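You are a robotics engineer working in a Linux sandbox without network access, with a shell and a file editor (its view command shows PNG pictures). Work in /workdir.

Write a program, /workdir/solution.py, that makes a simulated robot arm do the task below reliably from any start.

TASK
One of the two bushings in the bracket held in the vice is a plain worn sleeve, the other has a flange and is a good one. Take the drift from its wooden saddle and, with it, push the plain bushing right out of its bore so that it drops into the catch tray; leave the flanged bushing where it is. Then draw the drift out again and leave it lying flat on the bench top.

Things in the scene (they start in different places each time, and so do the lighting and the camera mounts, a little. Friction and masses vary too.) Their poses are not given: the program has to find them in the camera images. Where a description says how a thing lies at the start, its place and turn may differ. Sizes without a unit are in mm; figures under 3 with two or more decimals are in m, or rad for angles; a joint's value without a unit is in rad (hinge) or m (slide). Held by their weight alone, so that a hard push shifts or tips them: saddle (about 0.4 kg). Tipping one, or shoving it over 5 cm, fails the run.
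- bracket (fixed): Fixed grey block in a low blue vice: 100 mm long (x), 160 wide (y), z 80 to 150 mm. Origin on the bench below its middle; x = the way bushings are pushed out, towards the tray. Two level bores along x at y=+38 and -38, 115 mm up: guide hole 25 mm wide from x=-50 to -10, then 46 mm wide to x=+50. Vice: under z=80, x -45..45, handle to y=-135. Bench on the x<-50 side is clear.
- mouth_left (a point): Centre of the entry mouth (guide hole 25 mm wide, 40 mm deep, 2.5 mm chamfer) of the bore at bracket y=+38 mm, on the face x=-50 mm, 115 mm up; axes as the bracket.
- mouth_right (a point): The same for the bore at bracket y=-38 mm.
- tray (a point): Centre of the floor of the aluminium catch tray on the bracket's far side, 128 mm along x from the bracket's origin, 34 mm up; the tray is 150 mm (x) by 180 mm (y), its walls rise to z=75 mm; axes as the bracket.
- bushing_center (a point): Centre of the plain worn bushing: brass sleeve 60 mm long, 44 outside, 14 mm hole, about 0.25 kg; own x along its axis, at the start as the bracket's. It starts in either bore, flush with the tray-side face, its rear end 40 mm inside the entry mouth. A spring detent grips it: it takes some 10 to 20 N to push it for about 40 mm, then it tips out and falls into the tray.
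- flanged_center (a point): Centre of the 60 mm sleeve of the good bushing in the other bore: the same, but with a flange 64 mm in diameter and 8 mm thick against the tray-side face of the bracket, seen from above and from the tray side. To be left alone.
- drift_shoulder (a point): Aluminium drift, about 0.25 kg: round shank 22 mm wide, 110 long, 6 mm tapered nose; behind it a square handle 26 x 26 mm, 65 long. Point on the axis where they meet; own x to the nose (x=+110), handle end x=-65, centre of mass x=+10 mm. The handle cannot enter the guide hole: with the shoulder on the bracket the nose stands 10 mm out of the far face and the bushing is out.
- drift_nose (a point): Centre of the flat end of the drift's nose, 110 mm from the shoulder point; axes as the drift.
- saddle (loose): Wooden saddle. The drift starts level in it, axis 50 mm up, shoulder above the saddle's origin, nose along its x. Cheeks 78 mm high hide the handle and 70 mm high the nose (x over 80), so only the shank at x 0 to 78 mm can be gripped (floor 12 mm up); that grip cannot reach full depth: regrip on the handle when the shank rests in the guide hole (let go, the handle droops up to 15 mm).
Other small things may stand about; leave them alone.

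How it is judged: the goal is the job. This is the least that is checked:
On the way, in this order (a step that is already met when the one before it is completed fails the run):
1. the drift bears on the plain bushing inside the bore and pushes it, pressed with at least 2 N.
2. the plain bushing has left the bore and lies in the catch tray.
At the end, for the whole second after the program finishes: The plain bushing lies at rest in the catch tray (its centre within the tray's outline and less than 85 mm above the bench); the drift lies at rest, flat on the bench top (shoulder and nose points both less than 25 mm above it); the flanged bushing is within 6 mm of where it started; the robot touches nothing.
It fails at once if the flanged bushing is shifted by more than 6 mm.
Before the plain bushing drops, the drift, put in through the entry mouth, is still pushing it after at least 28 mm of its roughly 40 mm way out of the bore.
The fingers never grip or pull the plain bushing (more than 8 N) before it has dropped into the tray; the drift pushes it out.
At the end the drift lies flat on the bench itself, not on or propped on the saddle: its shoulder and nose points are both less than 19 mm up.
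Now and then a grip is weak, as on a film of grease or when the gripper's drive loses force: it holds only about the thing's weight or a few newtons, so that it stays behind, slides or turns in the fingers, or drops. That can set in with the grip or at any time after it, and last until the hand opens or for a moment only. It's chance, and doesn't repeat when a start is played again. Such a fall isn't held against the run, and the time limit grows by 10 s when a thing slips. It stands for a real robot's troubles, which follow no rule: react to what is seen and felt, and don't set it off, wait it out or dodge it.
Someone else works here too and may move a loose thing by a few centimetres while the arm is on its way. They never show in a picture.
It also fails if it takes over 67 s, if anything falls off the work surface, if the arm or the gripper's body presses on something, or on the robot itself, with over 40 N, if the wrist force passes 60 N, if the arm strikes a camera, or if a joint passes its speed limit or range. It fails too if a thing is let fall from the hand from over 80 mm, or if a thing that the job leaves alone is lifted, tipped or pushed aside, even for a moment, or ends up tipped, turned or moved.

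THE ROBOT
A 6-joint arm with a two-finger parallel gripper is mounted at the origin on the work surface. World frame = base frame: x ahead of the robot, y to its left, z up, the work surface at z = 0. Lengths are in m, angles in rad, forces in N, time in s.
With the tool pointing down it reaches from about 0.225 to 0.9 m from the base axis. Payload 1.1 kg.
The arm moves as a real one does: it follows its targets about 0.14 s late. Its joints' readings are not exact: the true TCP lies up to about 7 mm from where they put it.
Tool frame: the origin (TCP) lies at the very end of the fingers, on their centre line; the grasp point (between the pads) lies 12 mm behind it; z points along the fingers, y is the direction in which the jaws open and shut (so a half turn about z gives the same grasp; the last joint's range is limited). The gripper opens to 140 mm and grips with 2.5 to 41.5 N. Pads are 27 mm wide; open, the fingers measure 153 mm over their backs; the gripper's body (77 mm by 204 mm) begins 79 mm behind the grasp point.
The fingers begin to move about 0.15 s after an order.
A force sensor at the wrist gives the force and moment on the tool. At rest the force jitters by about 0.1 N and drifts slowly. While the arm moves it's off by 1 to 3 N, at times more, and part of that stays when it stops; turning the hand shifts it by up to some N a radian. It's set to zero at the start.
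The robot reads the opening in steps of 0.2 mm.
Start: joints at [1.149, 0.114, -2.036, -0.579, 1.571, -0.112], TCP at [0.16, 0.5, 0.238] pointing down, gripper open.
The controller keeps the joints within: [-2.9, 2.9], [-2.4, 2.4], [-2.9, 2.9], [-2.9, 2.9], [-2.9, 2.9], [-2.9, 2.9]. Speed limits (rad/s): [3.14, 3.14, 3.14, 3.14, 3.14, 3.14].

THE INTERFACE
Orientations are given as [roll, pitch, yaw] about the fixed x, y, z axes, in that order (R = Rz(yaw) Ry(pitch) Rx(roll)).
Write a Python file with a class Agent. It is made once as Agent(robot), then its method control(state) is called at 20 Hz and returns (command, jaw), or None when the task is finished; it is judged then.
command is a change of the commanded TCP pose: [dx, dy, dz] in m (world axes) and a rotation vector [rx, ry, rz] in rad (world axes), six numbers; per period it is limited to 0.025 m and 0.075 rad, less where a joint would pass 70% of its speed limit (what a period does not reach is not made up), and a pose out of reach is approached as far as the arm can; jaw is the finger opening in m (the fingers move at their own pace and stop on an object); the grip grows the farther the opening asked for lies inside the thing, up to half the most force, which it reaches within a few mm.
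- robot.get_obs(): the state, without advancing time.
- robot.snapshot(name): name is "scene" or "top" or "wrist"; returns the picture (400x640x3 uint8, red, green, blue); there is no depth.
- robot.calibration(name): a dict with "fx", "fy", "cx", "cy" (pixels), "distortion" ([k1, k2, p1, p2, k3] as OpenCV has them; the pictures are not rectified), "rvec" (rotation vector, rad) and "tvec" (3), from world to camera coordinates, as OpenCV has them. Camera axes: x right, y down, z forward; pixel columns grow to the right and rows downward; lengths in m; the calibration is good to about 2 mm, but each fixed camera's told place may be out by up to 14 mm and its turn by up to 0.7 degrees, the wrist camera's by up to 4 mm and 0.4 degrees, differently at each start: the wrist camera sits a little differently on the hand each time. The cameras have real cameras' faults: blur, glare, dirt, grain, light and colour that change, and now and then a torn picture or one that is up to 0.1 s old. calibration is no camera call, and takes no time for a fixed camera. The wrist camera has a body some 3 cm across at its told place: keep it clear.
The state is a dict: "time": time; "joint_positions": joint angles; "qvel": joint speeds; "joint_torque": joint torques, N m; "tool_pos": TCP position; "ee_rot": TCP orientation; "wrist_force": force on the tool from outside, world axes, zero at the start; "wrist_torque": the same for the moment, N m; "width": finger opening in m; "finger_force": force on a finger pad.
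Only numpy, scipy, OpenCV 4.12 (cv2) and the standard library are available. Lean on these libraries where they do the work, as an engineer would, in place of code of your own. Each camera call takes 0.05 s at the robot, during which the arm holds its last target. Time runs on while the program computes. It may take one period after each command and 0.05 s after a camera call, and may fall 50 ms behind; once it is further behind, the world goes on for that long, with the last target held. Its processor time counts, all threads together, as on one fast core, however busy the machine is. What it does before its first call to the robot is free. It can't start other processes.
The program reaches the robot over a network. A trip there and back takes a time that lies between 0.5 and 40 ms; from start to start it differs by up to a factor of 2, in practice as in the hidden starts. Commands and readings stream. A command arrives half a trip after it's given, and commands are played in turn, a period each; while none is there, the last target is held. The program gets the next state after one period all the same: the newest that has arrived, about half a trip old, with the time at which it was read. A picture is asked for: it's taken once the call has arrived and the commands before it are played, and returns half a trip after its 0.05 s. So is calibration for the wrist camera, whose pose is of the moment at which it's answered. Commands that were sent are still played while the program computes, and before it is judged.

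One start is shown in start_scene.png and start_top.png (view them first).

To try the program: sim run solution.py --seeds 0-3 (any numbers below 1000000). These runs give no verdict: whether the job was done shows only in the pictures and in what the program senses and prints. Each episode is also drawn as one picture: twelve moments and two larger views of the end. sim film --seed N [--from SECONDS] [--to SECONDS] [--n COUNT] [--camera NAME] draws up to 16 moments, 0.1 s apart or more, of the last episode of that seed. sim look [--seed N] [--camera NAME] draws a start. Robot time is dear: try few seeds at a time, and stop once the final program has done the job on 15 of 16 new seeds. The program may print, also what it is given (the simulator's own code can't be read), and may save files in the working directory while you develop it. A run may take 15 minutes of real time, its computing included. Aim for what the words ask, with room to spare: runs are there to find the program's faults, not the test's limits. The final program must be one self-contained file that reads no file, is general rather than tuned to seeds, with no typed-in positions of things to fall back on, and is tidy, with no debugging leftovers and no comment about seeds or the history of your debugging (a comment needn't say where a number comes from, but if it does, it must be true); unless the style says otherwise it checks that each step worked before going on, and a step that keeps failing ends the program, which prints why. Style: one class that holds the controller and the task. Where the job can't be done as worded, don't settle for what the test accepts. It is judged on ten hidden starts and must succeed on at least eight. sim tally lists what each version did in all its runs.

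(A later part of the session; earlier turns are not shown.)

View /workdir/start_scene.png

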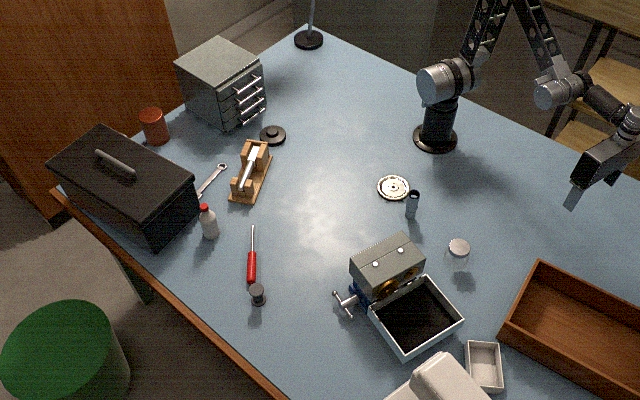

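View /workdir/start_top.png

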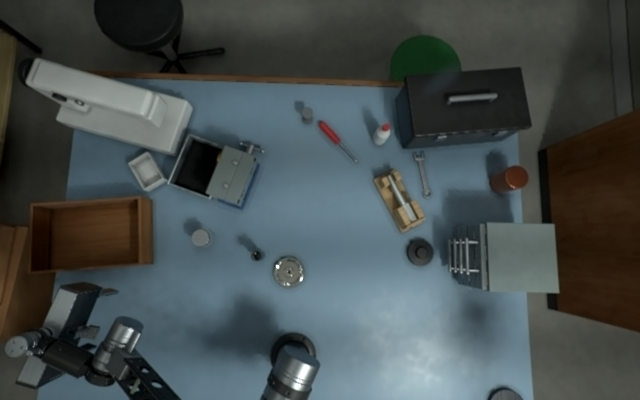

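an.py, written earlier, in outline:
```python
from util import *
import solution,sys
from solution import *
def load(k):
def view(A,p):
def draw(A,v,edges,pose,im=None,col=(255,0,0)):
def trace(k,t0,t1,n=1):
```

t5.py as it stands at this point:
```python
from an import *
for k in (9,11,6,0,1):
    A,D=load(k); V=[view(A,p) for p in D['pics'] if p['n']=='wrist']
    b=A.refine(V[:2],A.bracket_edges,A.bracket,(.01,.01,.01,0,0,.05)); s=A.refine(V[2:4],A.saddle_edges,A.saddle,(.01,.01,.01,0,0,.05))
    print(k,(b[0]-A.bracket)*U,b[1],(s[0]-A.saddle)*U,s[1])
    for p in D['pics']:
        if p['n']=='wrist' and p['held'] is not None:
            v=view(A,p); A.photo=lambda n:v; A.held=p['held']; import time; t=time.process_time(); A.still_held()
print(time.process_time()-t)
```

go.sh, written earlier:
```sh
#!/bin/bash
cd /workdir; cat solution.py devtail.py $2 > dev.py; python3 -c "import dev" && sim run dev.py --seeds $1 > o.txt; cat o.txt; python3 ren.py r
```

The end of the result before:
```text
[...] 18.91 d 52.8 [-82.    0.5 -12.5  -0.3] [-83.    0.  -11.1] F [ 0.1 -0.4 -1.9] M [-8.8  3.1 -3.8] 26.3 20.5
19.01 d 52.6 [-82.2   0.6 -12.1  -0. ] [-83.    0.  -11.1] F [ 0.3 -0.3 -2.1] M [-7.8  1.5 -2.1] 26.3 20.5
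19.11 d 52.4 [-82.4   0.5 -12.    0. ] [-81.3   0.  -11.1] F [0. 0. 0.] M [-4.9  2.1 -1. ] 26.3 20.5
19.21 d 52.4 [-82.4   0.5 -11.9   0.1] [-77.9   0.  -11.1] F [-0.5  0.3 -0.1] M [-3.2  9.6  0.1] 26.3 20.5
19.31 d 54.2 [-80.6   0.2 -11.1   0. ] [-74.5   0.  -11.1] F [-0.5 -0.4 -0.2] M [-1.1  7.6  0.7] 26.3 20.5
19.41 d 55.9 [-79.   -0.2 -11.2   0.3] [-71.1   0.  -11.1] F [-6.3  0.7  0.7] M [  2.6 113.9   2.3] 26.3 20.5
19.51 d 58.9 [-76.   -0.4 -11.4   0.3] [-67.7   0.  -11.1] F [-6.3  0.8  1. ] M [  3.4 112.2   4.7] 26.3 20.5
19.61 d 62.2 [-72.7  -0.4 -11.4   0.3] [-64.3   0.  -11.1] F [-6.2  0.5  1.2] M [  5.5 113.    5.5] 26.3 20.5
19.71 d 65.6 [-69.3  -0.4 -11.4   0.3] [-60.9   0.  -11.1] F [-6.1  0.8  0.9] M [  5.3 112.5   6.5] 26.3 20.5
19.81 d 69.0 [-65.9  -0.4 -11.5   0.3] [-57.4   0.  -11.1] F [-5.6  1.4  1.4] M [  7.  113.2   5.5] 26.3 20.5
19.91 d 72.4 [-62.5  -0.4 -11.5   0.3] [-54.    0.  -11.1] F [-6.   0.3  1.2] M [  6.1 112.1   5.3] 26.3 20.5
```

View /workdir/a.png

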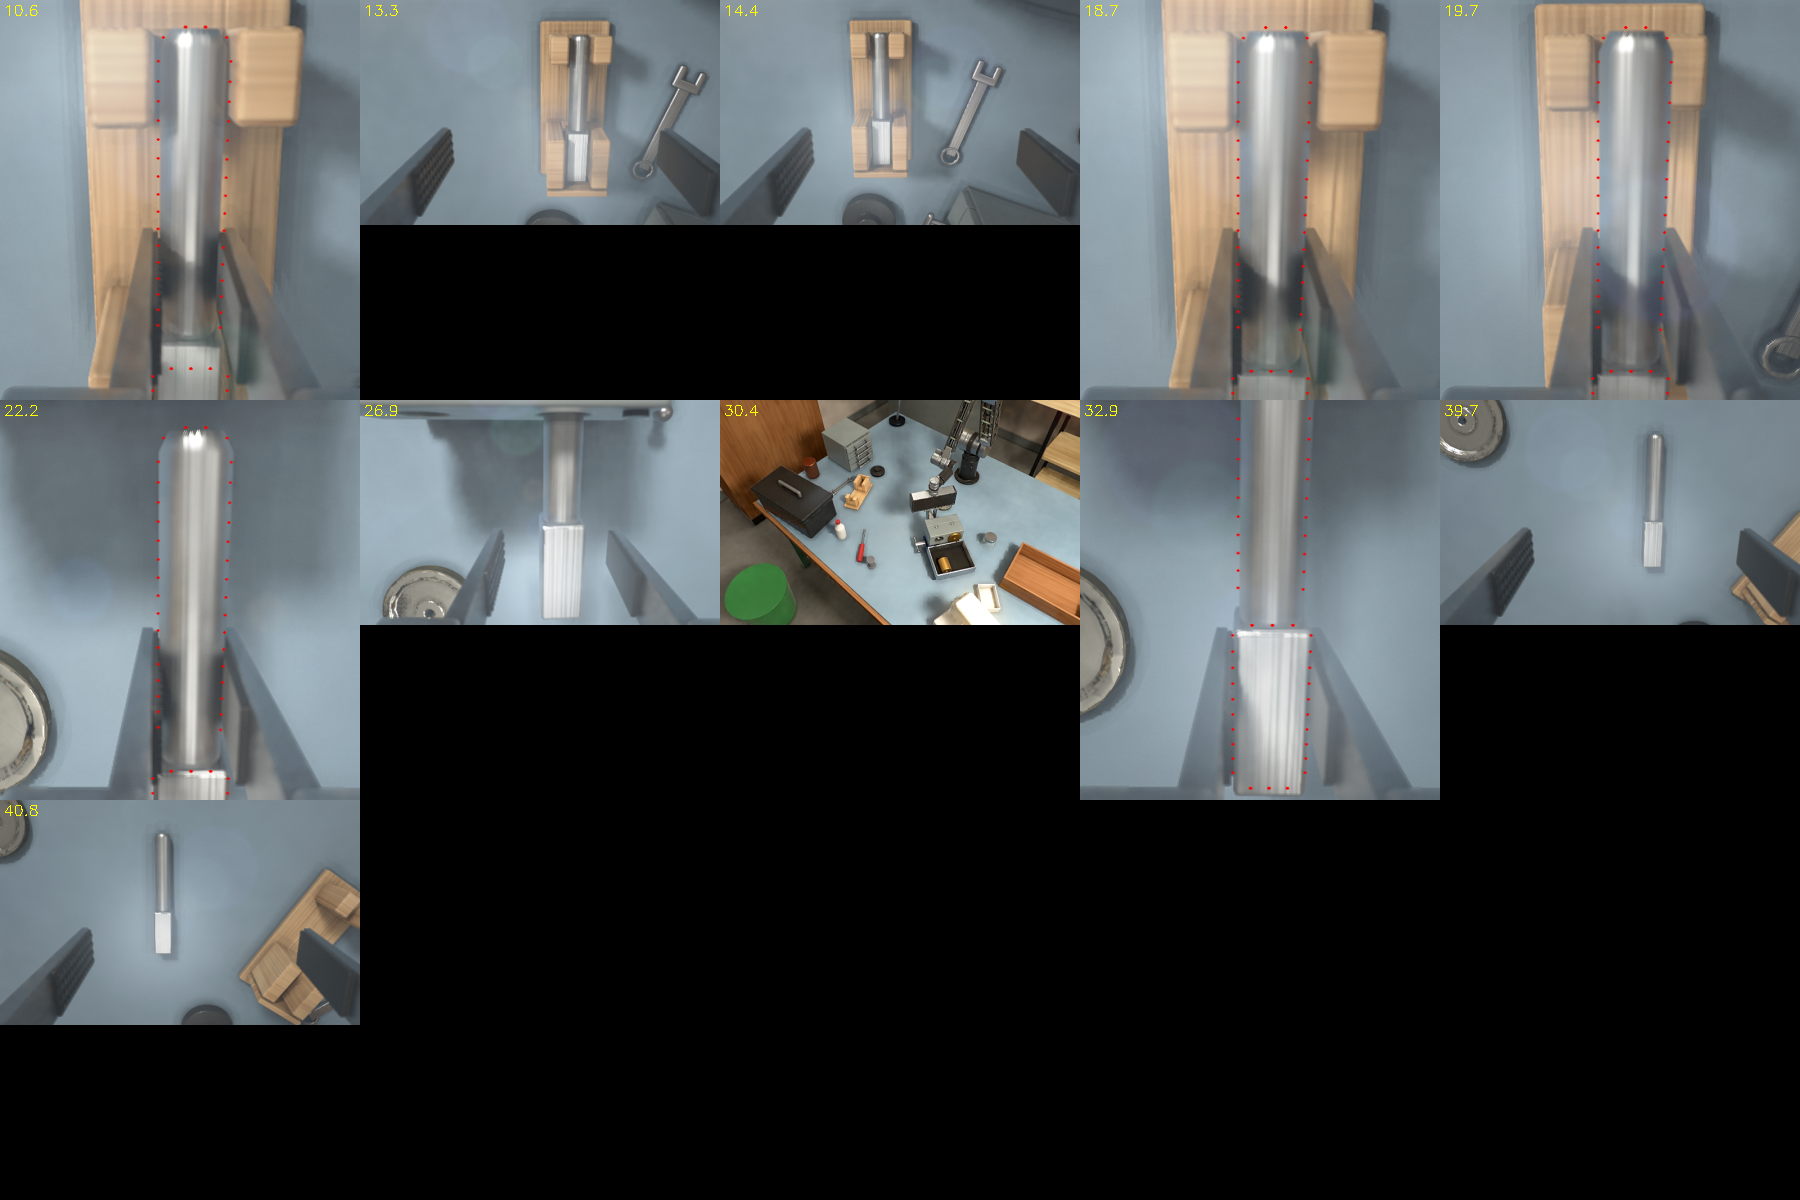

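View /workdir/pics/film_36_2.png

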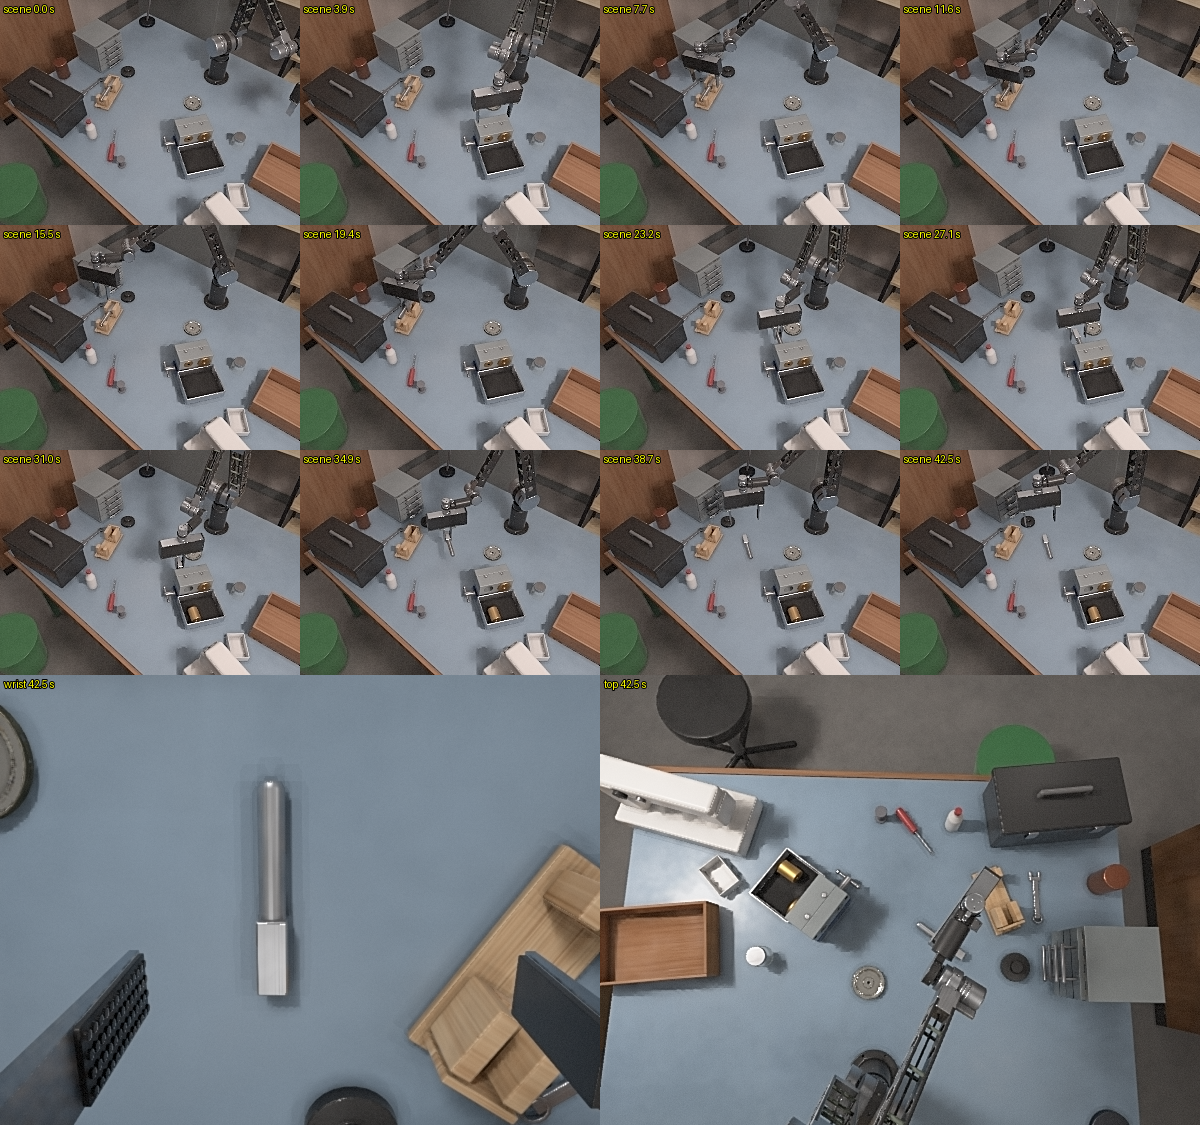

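```bash
cd /workdir; cat > cal.py <<'E'
Dev=Agent
class Agent(Dev):
    first=True
    def enter_bore(s):
        if not s.first:
            yield from Dev.enter_bore(s); return
        s.first=False
        yield from s.carry(s.hand_for(-STANDOFF)); yield from s.settle(True); s.photo('wrist')
        for ang in (5,10,20,38):
            a=ang*DEG; nose=0.085*np.sin(a)
            back=0.085*(1-np.cos(a))
            yield from s.move(s.hand_for(-STANDOFF,0,0.052),0.25)
            yield from s.move(s.hand_for(0.012+back,0,0.052),0.2)
            yield from s.move(s.hand_for(0.012+back,0,0.046-nose),0.06); yield from s.wait(0.2); s.say(f'{ang} {s.force()}')
            yield from s.move(s.hand_for(-STANDOFF,0,0.05-nose*0.5),0.2)
            yield from s.move(s.hand_for(-STANDOFF),0.2); yield from s.settle(); s.photo('wrist')
        raise Slip('test')
E
./go.sh 1,6 cal.py | grep -v saddle; python3 -c "
from an import *
pics(1,'a.png',8,50,7);pics(6,'b.png',8,50,7)"
```

View /workdir/a.png

View /workdir/b.png

```text
seed 1: ran (58.66 s, 2.12 s of it while the program computed)
  peaks (forces smoothed over 0.04 s; joint_speed as a share of its limit): {'wrist_N': 8.48, 'joint_speed': 0.34}
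  printed:
      4.2 s  bracket: edge support 0.86, flange left 0.29, right 0.02
      9.8 s  gripped: 21.4 mm, 21 N
     10.6 s  hold 0.53 0.57 [ 32.1   0.   -3.2   0.  -23.9   0. ]
     11.6 s  hold 0.59 0.61 [  3.2   0.6 -19.8   0.  -11.9   0. ]
     14.8 s  5 [ 0.0418 -0.5252  2.9958]
     17.6 s  10 [ 0.3334 -0.5548  2.8391]
     20.6 s  20 [-0.1728 -0.4142  3.0077]
     24.2 s  38 [-0.694  -1.4752  2.6582]
     25.6 s  trouble: test
     32.5 s  the drift is at [ 658. -163.   16.] mm, [ 1. 80.] (score 0.64)
     36.3 s  gripped: 21.6 mm, 21 N
     37.0 s  hold 0.49 0.48 [ 15.7  -0.6 -20.4   0.   38.8   0. ]
     38.3 s  hold 0.56 0.57 [ 10.8   0.  -29.3   0.   29.8   0. ]
     39.6 s  hold 0.52 0.56 [ 12.3   0.  -27.    0.   32.8   0. ]
     42.6 s  entered: 0.7 N in the guide hole, 6.0 N on the bushing
     44.3 s  the drift is 51 mm into the bore (score 0.67)
     45.3 s  gripped: 26.9 mm, 20 N
     47.8 s  pushed from 52 to 104 mm with up to 6 N
     47.8 s  new brass in the tray: 3056 square mm
     50.3 s  hold 0.78 0.77 [-3.  -0.6 -4.   0.   0.   0. ]
     56.9 s  the drift is at [ 394. -102.   16.] mm, [ 1. 79.] (score 0.67)
     56.9 s  done: the bushing is in the tray and the drift lies flat on the bench
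    d/v_1799214850995_3268.pkl [0.5426 0.082  0.0043 0.     0.     1.4109] [ 0.4445 -0.2675  0.0032  0.      0.      0.3798]
seed 6: ran (66.85 s, 2.39 s of it while the program computed)
  peaks (forces smoothed over 0.04 s; joint_speed as a share of its limit): {'wrist_N': 7.49, 'joint_speed': 0.38}
  printed:
      4.0 s  bracket: edge support 0.91, flange left 0.03, right 0.23
      9.3 s  gripped: 21.4 mm, 21 N
     10.1 s  hold 0.36 0.57 [  0.6   0.6 -12.    0.   -3.    0. ]
     10.8 s  trouble: the drift did not come up with the hand
     13.9 s  the drift is at [ 485. -230.   54.] mm, [0. 7.] (score 0.72)
     17.5 s  gripped: 21.4 mm, 21 N
     18.2 s  hold 0.50 0.47 [0. 0. 0. 0. 0. 0.]
     19.2 s  hold 0.57 0.54 [0. 0. 0. 0. 0. 0.]
     22.6 s  5 [ 0.0934 -0.4385  2.2905]
     25.4 s  10 [ 0.3717 -0.6799  2.739 ]
     28.5 s  20 [-0.2363 -0.8713  1.9671]
     32.1 s  38 [-0.5007 -1.1235  1.8029]
     33.5 s  trouble: test
     40.5 s  the drift is at [371. -84.  16.] mm, [ 1. 60.] (score 0.61)
     44.5 s  gripped: 21.6 mm, 21 N
     45.3 s  hold 0.41 0.39 [-1.   0.6 -0.   0.   0.   0. ]
     46.6 s  hold 0.52 0.51 [0. 0. 0. 0. 6. 0.]
     47.9 s  hold 0.55 0.55 [-1.   0.6 -0.   0.   0.   0. ]
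     50.9 s  entered: 0.2 N in the guide hole, 5.1 N on the bushing
     52.7 s  the drift is 53 mm into the bore (score 0.54)
     53.7 s  gripped: 25.9 mm, 21 N
     56.1 s  pushed from 54 to 104 mm with up to 6 N
     56.1 s  new brass in the tray: 2488 square mm
     58.6 s  hold 0.50 0.52 [-4.9  0.  -2.3  0.  -3.   0. ]
     65.0 s  the drift is at [460. -45.  16.] mm, [ 1. 61.] (score 0.63)
     65.0 s  done: the bushing is in the tray and the drift lies flat on the bench
    d/v_1799214873860_3269.pkl [0.5001 0.1681 0.0039 0.     0.     1.0952] [ 0.4837 -0.233   0.0038  0.      0.      0.1536]
seed 1 drawn, picture: /workdir/pics/film_38_1.png
seed 6 drawn, picture: /workdir/pics/film_38_6.png
2 run
```

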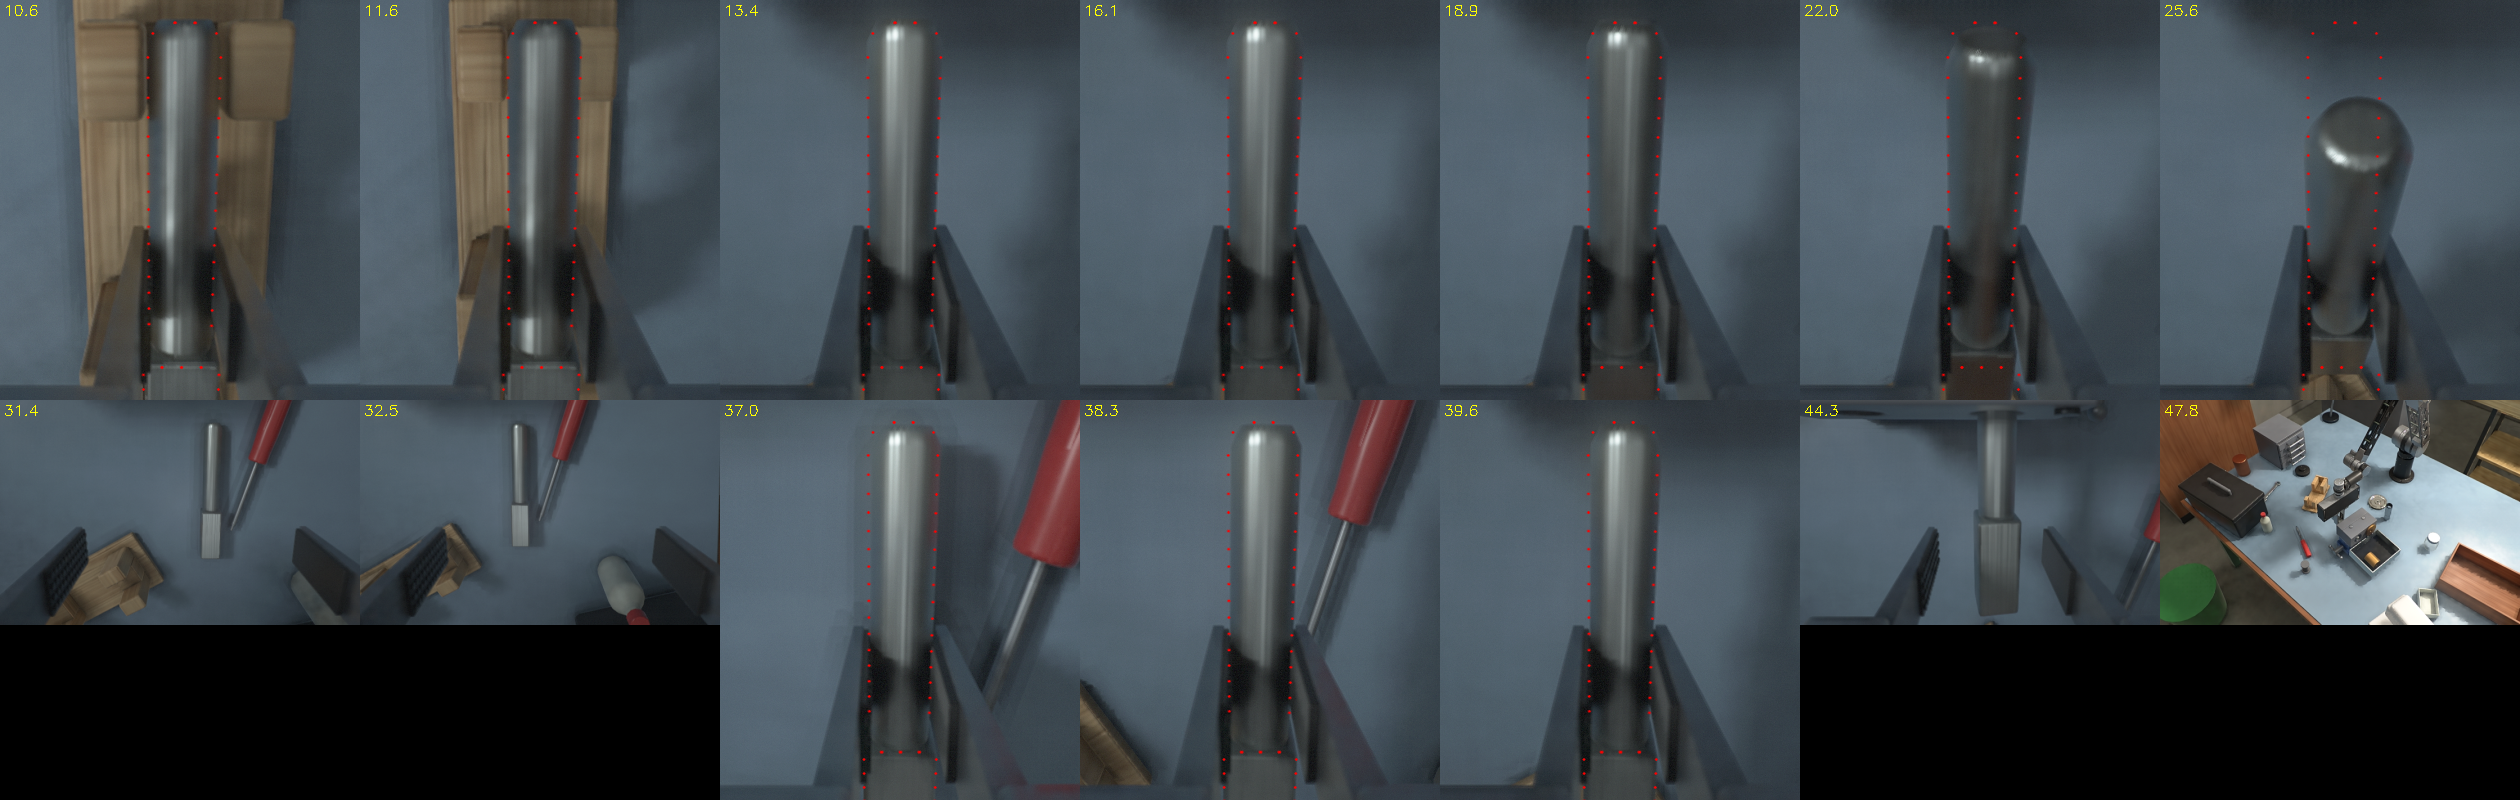

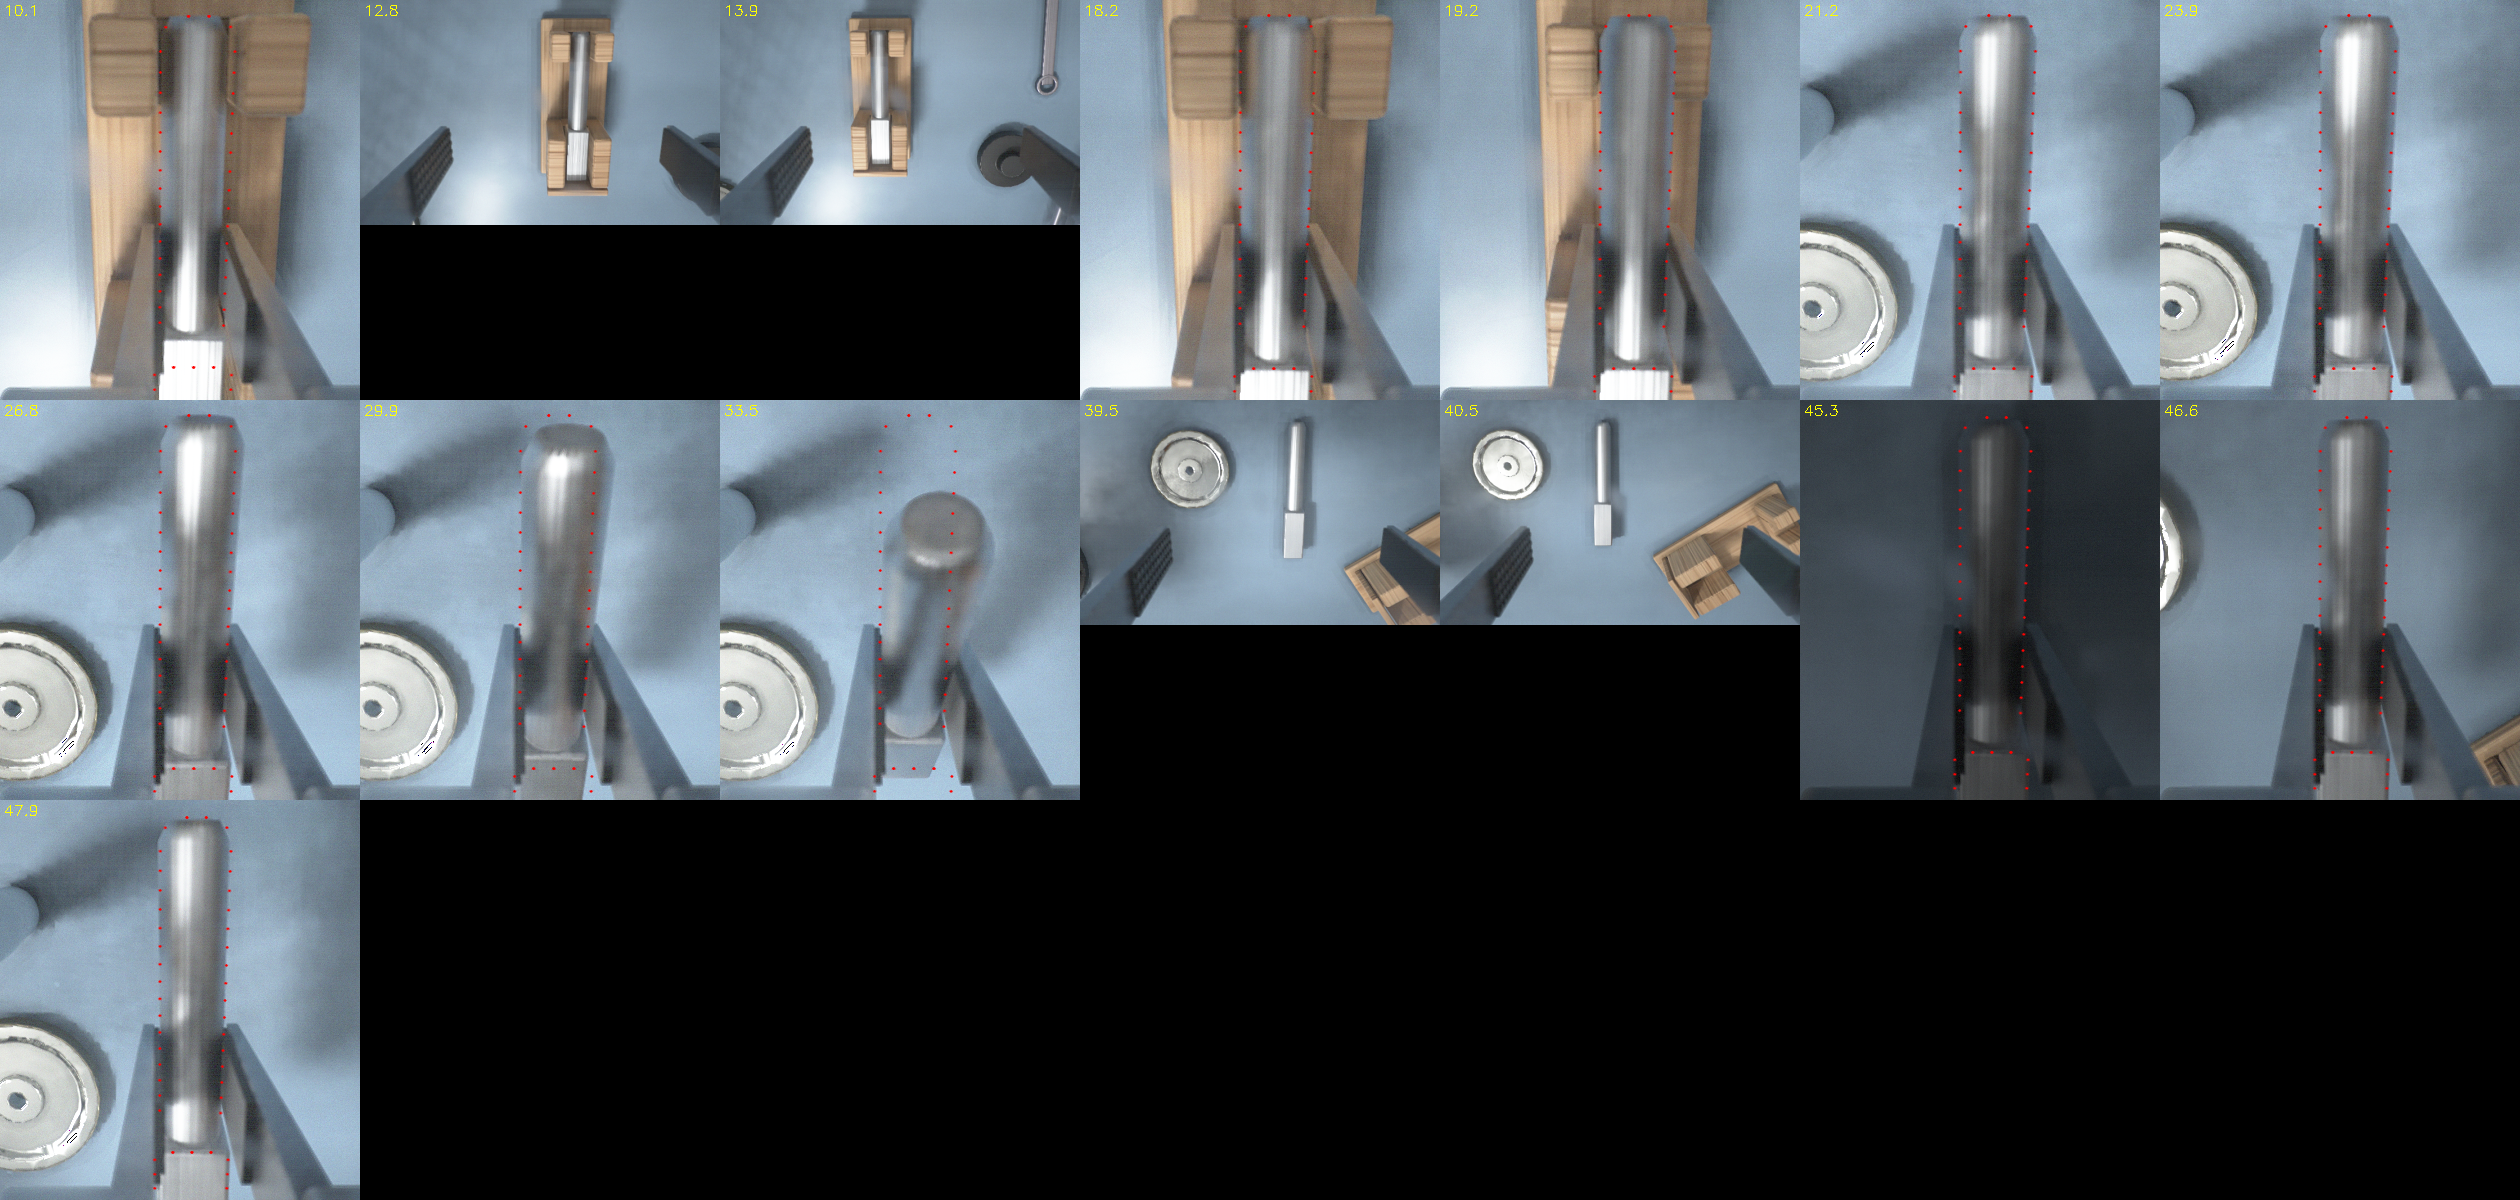

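```bash
cd /workdir; cp d/r1.pkl d/r1001.pkl; cp d/r6.pkl d/r1006.pkl; cp d/r2.pkl d/r1002.pkl; for k in 0 3 4 9 11; do cp d/r$k.pkl d/r$((1000+k)).pkl; done; cat > t5.py <<'E'
from an import *
for k in (1001,1006,1002,1000,1003,1004,1009,1011):
    A,D=load(k)
    for p in D['pics']:
        if p['n']=='wrist' and p['held'] is not None:
            v=view(A,p); v.camera=A.mount; h=p['held']
            q,s=A.refine([v],A.drift_edges,h,(.004,.0005,.004,0,.06,.003),(8,4,2))
            d=(A.apply(A.frame(*q),[(0,0,0),(.11,0,0)])-A.apply(A.frame(*h),[(0,0,0),(.11,0,0)]))*1e3
            pc=np.array([[(-1.8,-8,12.5),(-1.8,8,12.5)],[(110,-6,2),(110,6,2)]]+[[(a,s_*11.2,0.5),(a+14,s_*11.2,.5)] for s_ in (1,-1) for a in (58,72,86)])*MM
            uv,n,w,seen=A.find_edges(v,pc,h,10); off=((uv-A.outline(v,pc,h)[0].mean(1))*n).sum(1)
            print(k,'%.1f'%p['st']['time'],'sup %.2f'%s,d[0],d[1],'|',off,w*10,'%.1f'%p['st']['finger_force'])
I=[]
for k in (1001,1006,1002,1004,1009,1011):
    A,D=load(k); v=view(A,D['pics'][0])
    x,y=np.meshgrid(np.arange(-.45,.1,.002),np.arange(.3,-.3,-.002)); uv=A.project(v,A.apply(A.frame(*A.bracket),np.stack([x,y,0*x],-1))-(*A.top_error,0))
    st=np.sqrt(cv2.GaussianBlur(v.tensor[...,0]+v.tensor[...,2],(0,0),1))
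    f=np.log(v.image.astype(np.float32)+20); sm=cv2.GaussianBlur(f,(0,0),1); bg=np.log(cv2.medianBlur(v.image,21).astype(np.float32)+20)
    dd=np.linalg.norm(sm-bg,axis=2)
    print(v.noise,np.median(dd))
    I+=[A.sample(v.image,uv)]+[np.dstack([np.clip(A.sample(m,uv),0,255).astype(np.uint8)]*3) for m in (st*2500,dd*600)]
grid(I,6,'a.png')
E
python3 t5.py
```

View /workdir/a.png

```text
1001 10.6 sup 1.00 [ 1.  -0.  -1.9] [1.  0.1 0. ] | [-5.4 -3.4 -0.  -0.   0.9 -0.2  0.4 -5.8] [ 9.9  9.7  9.9  9.9 10.   9.8  9.9  9.5] 20.7
1001 11.6 sup 1.00 [ 1.1 -0.1 -1.7] [ 1.1  0.1 -0.3] | [-5.5 -3.8  0.   0.   0.9 -0.1  0.   0.5] [9.9 9.8 9.9 9.9 9.8 9.9 9.9 9.9] 20.7
1001 13.4 sup 0.79 [-0.9 -0.1 -2.2] [-0.9 -0.1  0.5] | [-1.6  3.2 -0.4 -0.1 -0.9 -0.3 -0.2 -0.3] [ 9.6  9.9  9.8  9.7  7.2 10.   9.9  9.8] 20.7
1001 16.1 sup 0.79 [-0.8 -0.2 -3.6] [-1.1 -0.1  4.5] | [-2.7  4.  -0.4 -0.1 -0.8 -1.2 -1.4 -1.7] [ 9.7  9.9  9.8  9.7  6.6 10.   9.9  9.8] 20.8
1001 18.9 sup 0.94 [ 1.6 -0.1 -0.8] [ 0.8 -0.2 12.2] | [-6.7  9.1 -0.3 -0.  -0.8 -3.3 -4.3 -5.4] [ 9.6 10.   9.8  9.8  8.1 10.   9.9  9.8] 20.7
1001 22.0 sup 0.57 [0.2 0.2 4.7] [ -1.3   0.5 -13.3] | [ 6.5  4.4  0.5  0.9  0.9 -8.7 -4.8  6.2] [2.5 8.8 9.9 9.8 8.2 9.9 9.4 9.5] 20.8
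1001 25.6 sup 0.57 [1.9 0.8 5.2] [ 1.6  0.8 12.9] | [ 7.4 -7.7  3.4 -4.   1.  -1.2 -9.3 -1.8] [9.8 5.1 9.7 6.8 2.4 8.4 5.3 3.1] 20.8
1001 37.0 sup 0.94 [-0.7 -0.   2.4] [-0.8 -1.3 -2.9] | [ 4.6  9.3 -2.4 -3.2 -3.5 -2.  -2.5 -2.9] [9.7 9.8 9.2 8.5 8.  9.9 9.8 9.7] 20.7
1001 38.3 sup 1.00 [-0.7  0.1  1.6] [-0.7 -1.1 -0.3] | [ 4.   8.7 -1.6 -2.4 -2.7 -1.9 -2.3 -2.9] [ 9.8  9.8  9.8  9.6  9.6 10.   9.9  9.9] 20.7
1001 39.6 sup 0.88 [0.  0.1 3.1] [-0.  -1.1 -1.1] | [ 4.1  8.6 -1.7 -2.4 -3.7 -1.9 -2.4 -2.9] [ 9.8  9.9  9.8  9.7  5.9 10.   9.9  9.7] 20.7
1001 50.3 sup 1.00 [-2.2 -0.3 -3. ] [-2.2 -0.5 -4.2] | [  2.7 -10.   -1.8 -10.  -10.   -0.3 -10.  -10. ] [10.  0.  0.  0.  0.  0.  0.  0.] 20.2
1006 10.1 sup 0.71 [  0.8  -0.2 -13.4] [  0.8  -0.2 -15.5] | [-3.  -0.4 -0.5 -0.6  2.3  5.8  5.9  6. ] [ 0.   9.5  8.1  9.1 10.   9.9  9.7  9.8] 13.8
1006 18.2 sup 1.00 [-0.2 -0.   0.6] [-0.2  0.   1. ] | [ 1.6  0.6 -0.5 -0.3  1.4 -0.9 -0.7  3.6] [0.  9.5 8.7 9.6 9.9 9.8 9.4 9.2] 20.7
1006 19.2 sup 1.00 [-0.2 -0.1  0.4] [-0.2  0.1  1.5] | [ 1.5  0.5  0.  -0.3  0.6 -0.9 -1.  -0.7] [0.  9.7 9.  9.8 9.9 9.7 9.7 9.6] 20.7
1006 21.2 sup 1.00 [-0.2 -0.1  0.5] [-0.2  0.1  0.7] | [ 0.7  0.5 -0.1 -0.   1.3 -0.7 -0.5 -0.3] [0.  9.7 8.1 9.6 7.8 9.8 9.5 9.5] 20.7
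1006 23.9 sup 1.00 [ 0.1 -0.3 -3.5] [-0.3 -0.1  6.2] | [-4.4  0.5 -0.7 -0.6  0.4 -2.  -2.5 -3.1] [0.  9.6 8.7 9.6 7.6 9.8 9.6 9.5] 20.7
1006 26.8 sup 0.93 [ 1.4 -0.2 -4.5] [-0.4 -0.2 14.9] | [-6.9 -0.4 -0.7 -0.7  0.4 -4.6 -6.1 -7.6] [0.  9.7 8.1 9.5 7.1 9.7 9.5 9.2] 20.7
1006 29.9 sup 0.57 [ 0.8 -0.2 -2.9] [-0.7 -0.2 15.1] | [-8.7  8.7 -1.  -1.3 -0.5 -2.  -6.4 -9.1] [0.  9.3 7.7 9.3 6.1 8.2 8.6 8. ] 20.8
1006 33.5 sup 0.14 [ 0.5 -1.   0.6] [ 0.5 -1.1  2. ] | [ 9.3 -3.3 -2.7 -4.2 -4.7 -9.2 -9.3  1.3] [0.  0.8 7.8 2.7 2.2 4.5 0.7 0.4] 20.8
1006 45.3 sup 0.93 [-0.4  0.   0.7] [-0.5  0.5 -1.7] | [ 1.3  8.4 -9.9  1.   1.5  0.8  1.2  1.7] [9.5 7.9 6.5 8.1 8.5 9.8 9.8 9.7] 20.7
1006 46.6 sup 1.00 [-0.6 -0.   0.3] [-0.7  0.4 -2.1] | [ 0.9  2.3 -8.   1.1  1.6  0.9  1.3  1.8] [9.6 9.7 8.4 6.2 7.5 9.9 9.8 9.7] 20.7
1006 47.9 sup 1.00 [-0.6 -0.2  0.2] [-0.6  0.7 -0.7] | [1.3 2.4 0.8 1.1 2.6 0.9 1.4 1.8] [9.7 9.7 9.  9.6 8.8 9.8 9.7 9.6] 20.7
1006 58.6 sup 1.00 [-1.6  0.  -1. ] [-1.6 -0.4 -3.7] | [  3.3 -10.   -0.6 -10.  -10.    0.1 -10.  -10. ] [9.3 0.  0.  0.  0.  0.  0.  0. ] 20.7
1002 10.6 sup 0.79 [-0.1  0.5 -0.1] [-0.4  1.4  8.9] | [ 1.3  1.2 -1.9  3.9  4.   4.6  3.9  0.6] [ 7.6  9.9  9.9  9.4  9.9  9.9  9.8 10. ] 14.2
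1002 18.7 sup 1.00 [-0.9 -0.4  2.1] [-1.  -0.5 -1.9] | [ 5.   3.4 -1.3  1.6  1.6 -1.1 -1.6 -8.4] [ 9.9  9.9  9.9  9.5  9.9  9.9  9.7 10. ] 20.7
1002 19.7 sup 1.00 [-0.9 -0.3  1.8] [-1.  -0.2  0.3] | [ 4.9  3.3 -1.1 -1.1 -0.4 -1.4 -1.6 -1. ] [ 9.9  9.9  9.9  9.8  9.9 10.   9.8 10. ] 20.7
1002 22.2 sup 1.00 [-0.7 -0.2 -2.1] [-1.  -0.1  4.8] | [-0.2  3.5 -0.5 -0.3 -0.3 -2.  -2.2 -2.2] [10.  10.   9.9 10.  10.   9.3  9.8  9.9] 20.7
1002 32.9 sup 0.82 [-1.3 -0.4  1.5] [-1.3 -1.   1.7] | [  4.9 -10.   -2.4 -10.  -10.   -3.7 -10.  -10. ] [10.  0.  0.  0.  0.  0.  0.  0.] 20.7
1000 10.6 sup 1.00 [ 0.3 -0.   0.5] [ 0.3 -0.1  0.1] | [-2.5 -1.  -0.1 -0.1  3.3 -1.3 -1.1 -5.6] [ 9.7  9.8  9.8 10.  10.   9.9 10.  10. ] 20.8
1000 11.7 sup 1.00 [ 0.4 -0.1  0.4] [ 0.4  0.  -0.1] | [-1.6 -1.4 -0.1  0.2  0.3 -0.3 -0.6 -0. ] [ 9.7  9.8  9.8  9.9 10.  10.   9.9  9.9] 20.8
1000 13.8 sup 0.79 [-1.1 -0.4 -1. ] [-1.1 -0.4 -2. ] | [  0.5   3.7  -1.2  -1.2 -10.2  -0.7  -0.6  -0.7] [7.3 9.9 8.1 8.5 9.5 9.9 9.9 9.8] 20.8
1000 24.5 sup 1.00 [-1.8 -0.4 -3.4] [-1.8 -0.9 -6.5] | [  1.8 -10.   -1.9 -10.  -10.   -0.1 -10.  -10. ] [9.9 0.  0.  0.  0.  0.  0.  0. ] 20.7
1003 10.9 sup 0.86 [ 1.1 -0.3 -1.1] [0.9 0.4 6. ] | [-2.6 -3.9 -1.8  1.6  1.1 -1.2 -2.3 -8.8] [ 9.8 10.   9.9  9.8 10.   9.9  9.9 10. ] 20.7
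1003 11.9 sup 1.00 [ 1.1 -0.4  0. ] [ 1.1 -0.3  0.3] | [-2.4 -4.2 -1.4 -1.3 -0.6 -1.6 -2.3 -1.3] [ 9.8 10.  10.   9.9 10.  10.   9.9 10. ] 20.7
1003 13.9 sup 1.00 [ 0.3 -0.2 -3.7] [-0.1 -0.2  5. ] | [-5.   0.  -0.7 -0.5 -0.6 -1.8 -2.  -2. ] [10.   9.9  9.9  9.9  9.9  9.9  9.8  9.8] 20.7
1003 24.7 sup 1.00 [-0.2 -0.1  2.7] [-0.2 -0.5  0.9] | [  2.7 -10.   -0.7 -10.  -10.   -3.6 -10.  -10. ] [10.  0.  0.  0.  0.  0.  0.  0.] 20.7
1004 10.3 sup 1.00 [ 1.3 -0.2  2. ] [ 1.2 -0.1 -1.9] | [-1.2 -4.2 -0.3 -0.4  3.2 -1.  -0.9  0.4] [ 9.9  9.7  9.8  9.9 10.   9.9  9.4  9.7] 20.7
1004 11.4 sup 1.00 [ 1.3 -0.1  1.6] [ 1.2 -0.  -0.6] | [-1.3 -4.2 -0.3 -0.2  0.6 -0.4 -0.2  0.1] [ 9.9  9.7  9.9  9.9 10.   9.9  9.9  9.9] 20.7
1004 12.8 sup 1.00 [ 1.1 -0.1  1.5] [ 1.1 -0.1 -0.2] | [-1.1 -4.1 -0.1 -0.1 -0.1 -0.6 -0.5 -0.4] [ 9.9  9.9  9.8  9.8  9.8  9.9 10.   9.9] 20.7
1004 23.6 sup 1.00 [ 0.2 -0.1 -2.1] [ 0.2 -0.2 -4.5] | [ -3.8 -10.   -0.2 -10.  -10.    0.6 -10.  -10. ] [9.8 0.  0.  0.  0.  0.  0.  0. ] 20.6
1009 19.5 sup 0.80 [ 0.2  0.1 -0.2] [ 0.1 -0.   4.7] | [ 0.8 -1.  -0.3  1.3  2.5 -1.1 -1.4 -9. ] [0.  9.1 9.5 9.2 9.8 9.7 9.  9.7] 20.7
1009 20.3 sup 0.93 [-1.4 -0.8 -2.8] [-1.7  0.6  5.7] | [ 0.6  5.9 -0.3  0.4  2.3 -1.1 -1.2  2.3] [0.  9.6 9.7 9.6 9.6 9.8 9.5 6.7] 20.7
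1009 21.3 sup 1.00 [ 0.3 -0.   0. ] [0.2 0.2 3.3] | [ 0.2 -1.1  0.5  0.6  0.8 -1.7 -1.6 -0.8] [0.  9.7 9.8 9.7 9.5 9.9 9.8 9.8] 20.7
1009 23.2 sup 0.86 [-1.2 -0.1  1. ] [-1.2  0.2  4.4] | [ 6.   4.1 -0.2  0.4  0.7 -1.6 -1.5  3.5] [ 0.   9.9  9.8  9.8  9.8 10.   9.9  7.9] 20.7
1009 26.4 sup 0.79 [-1.2 -0.1  1.1] [-1.2  0.2  4.3] | [ 6.   4.1 -0.2  0.4  0.7 -1.5 -1.5  4.2] [ 0.   9.9  9.8  9.8  9.8 10.   9.8  7.8] 20.7
1011 19.0 sup 1.00 [ 0.6 -0.1  1.9] [0.6 0.1 1.4] | [ 1.7 -2.3 -0.4 -0.7  5.9 -0.9 -0.9  3.5] [ 0.   9.9  9.8  9.4 10.   9.9  9.9  9.7] 20.7
1011 19.8 sup 1.00 [ 0.6 -0.1  2.3] [ 0.5  0.  -1.6] | [ 1.5 -2.3 -0.3 -0.2  3.7 -0.8 -0.7 -7.1] [ 0.   9.9  9.7  9.9 10.   9.8  9.8  9.8] 20.7
1011 20.9 sup 1.00 [ 0.7 -0.3  2.2] [ 0.6  0.1 -0. ] | [ 1.6 -2.4 -0.2 -0.1  1.  -0.9 -0.6  0.1] [ 0.   9.9  9.9 10.   9.9  9.9  9.9 10. ] 20.7
1011 23.2 sup 0.79 [ 3.7 -0.1 10.1] [  0.7  -0.1 -15.5] | [ 2.2 -2.5 -0.2 -0.1  0.1 -0.8  5.4  5.7] [ 0.  10.  10.  10.  10.   9.8  9.8  9.9] 20.7
1011 26.4 sup 0.79 [ 4.6 -0.1 11.8] [  0.6  -0.1 -17.2] | [ 2.2 -2.5 -0.2 -0.1  0.1 -0.8  5.5  6. ] [ 0.  10.  10.  10.  10.   9.8  9.8  9.9] 20.7
0.01371755450963974 0.021093104
0.02063896507024765 0.030483985
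0.019247742369771004 0.029748617
0.013054337352514267 0.021882832
0.018355021253228188 0.026716754
0.01576850935816765 0.020995738
```

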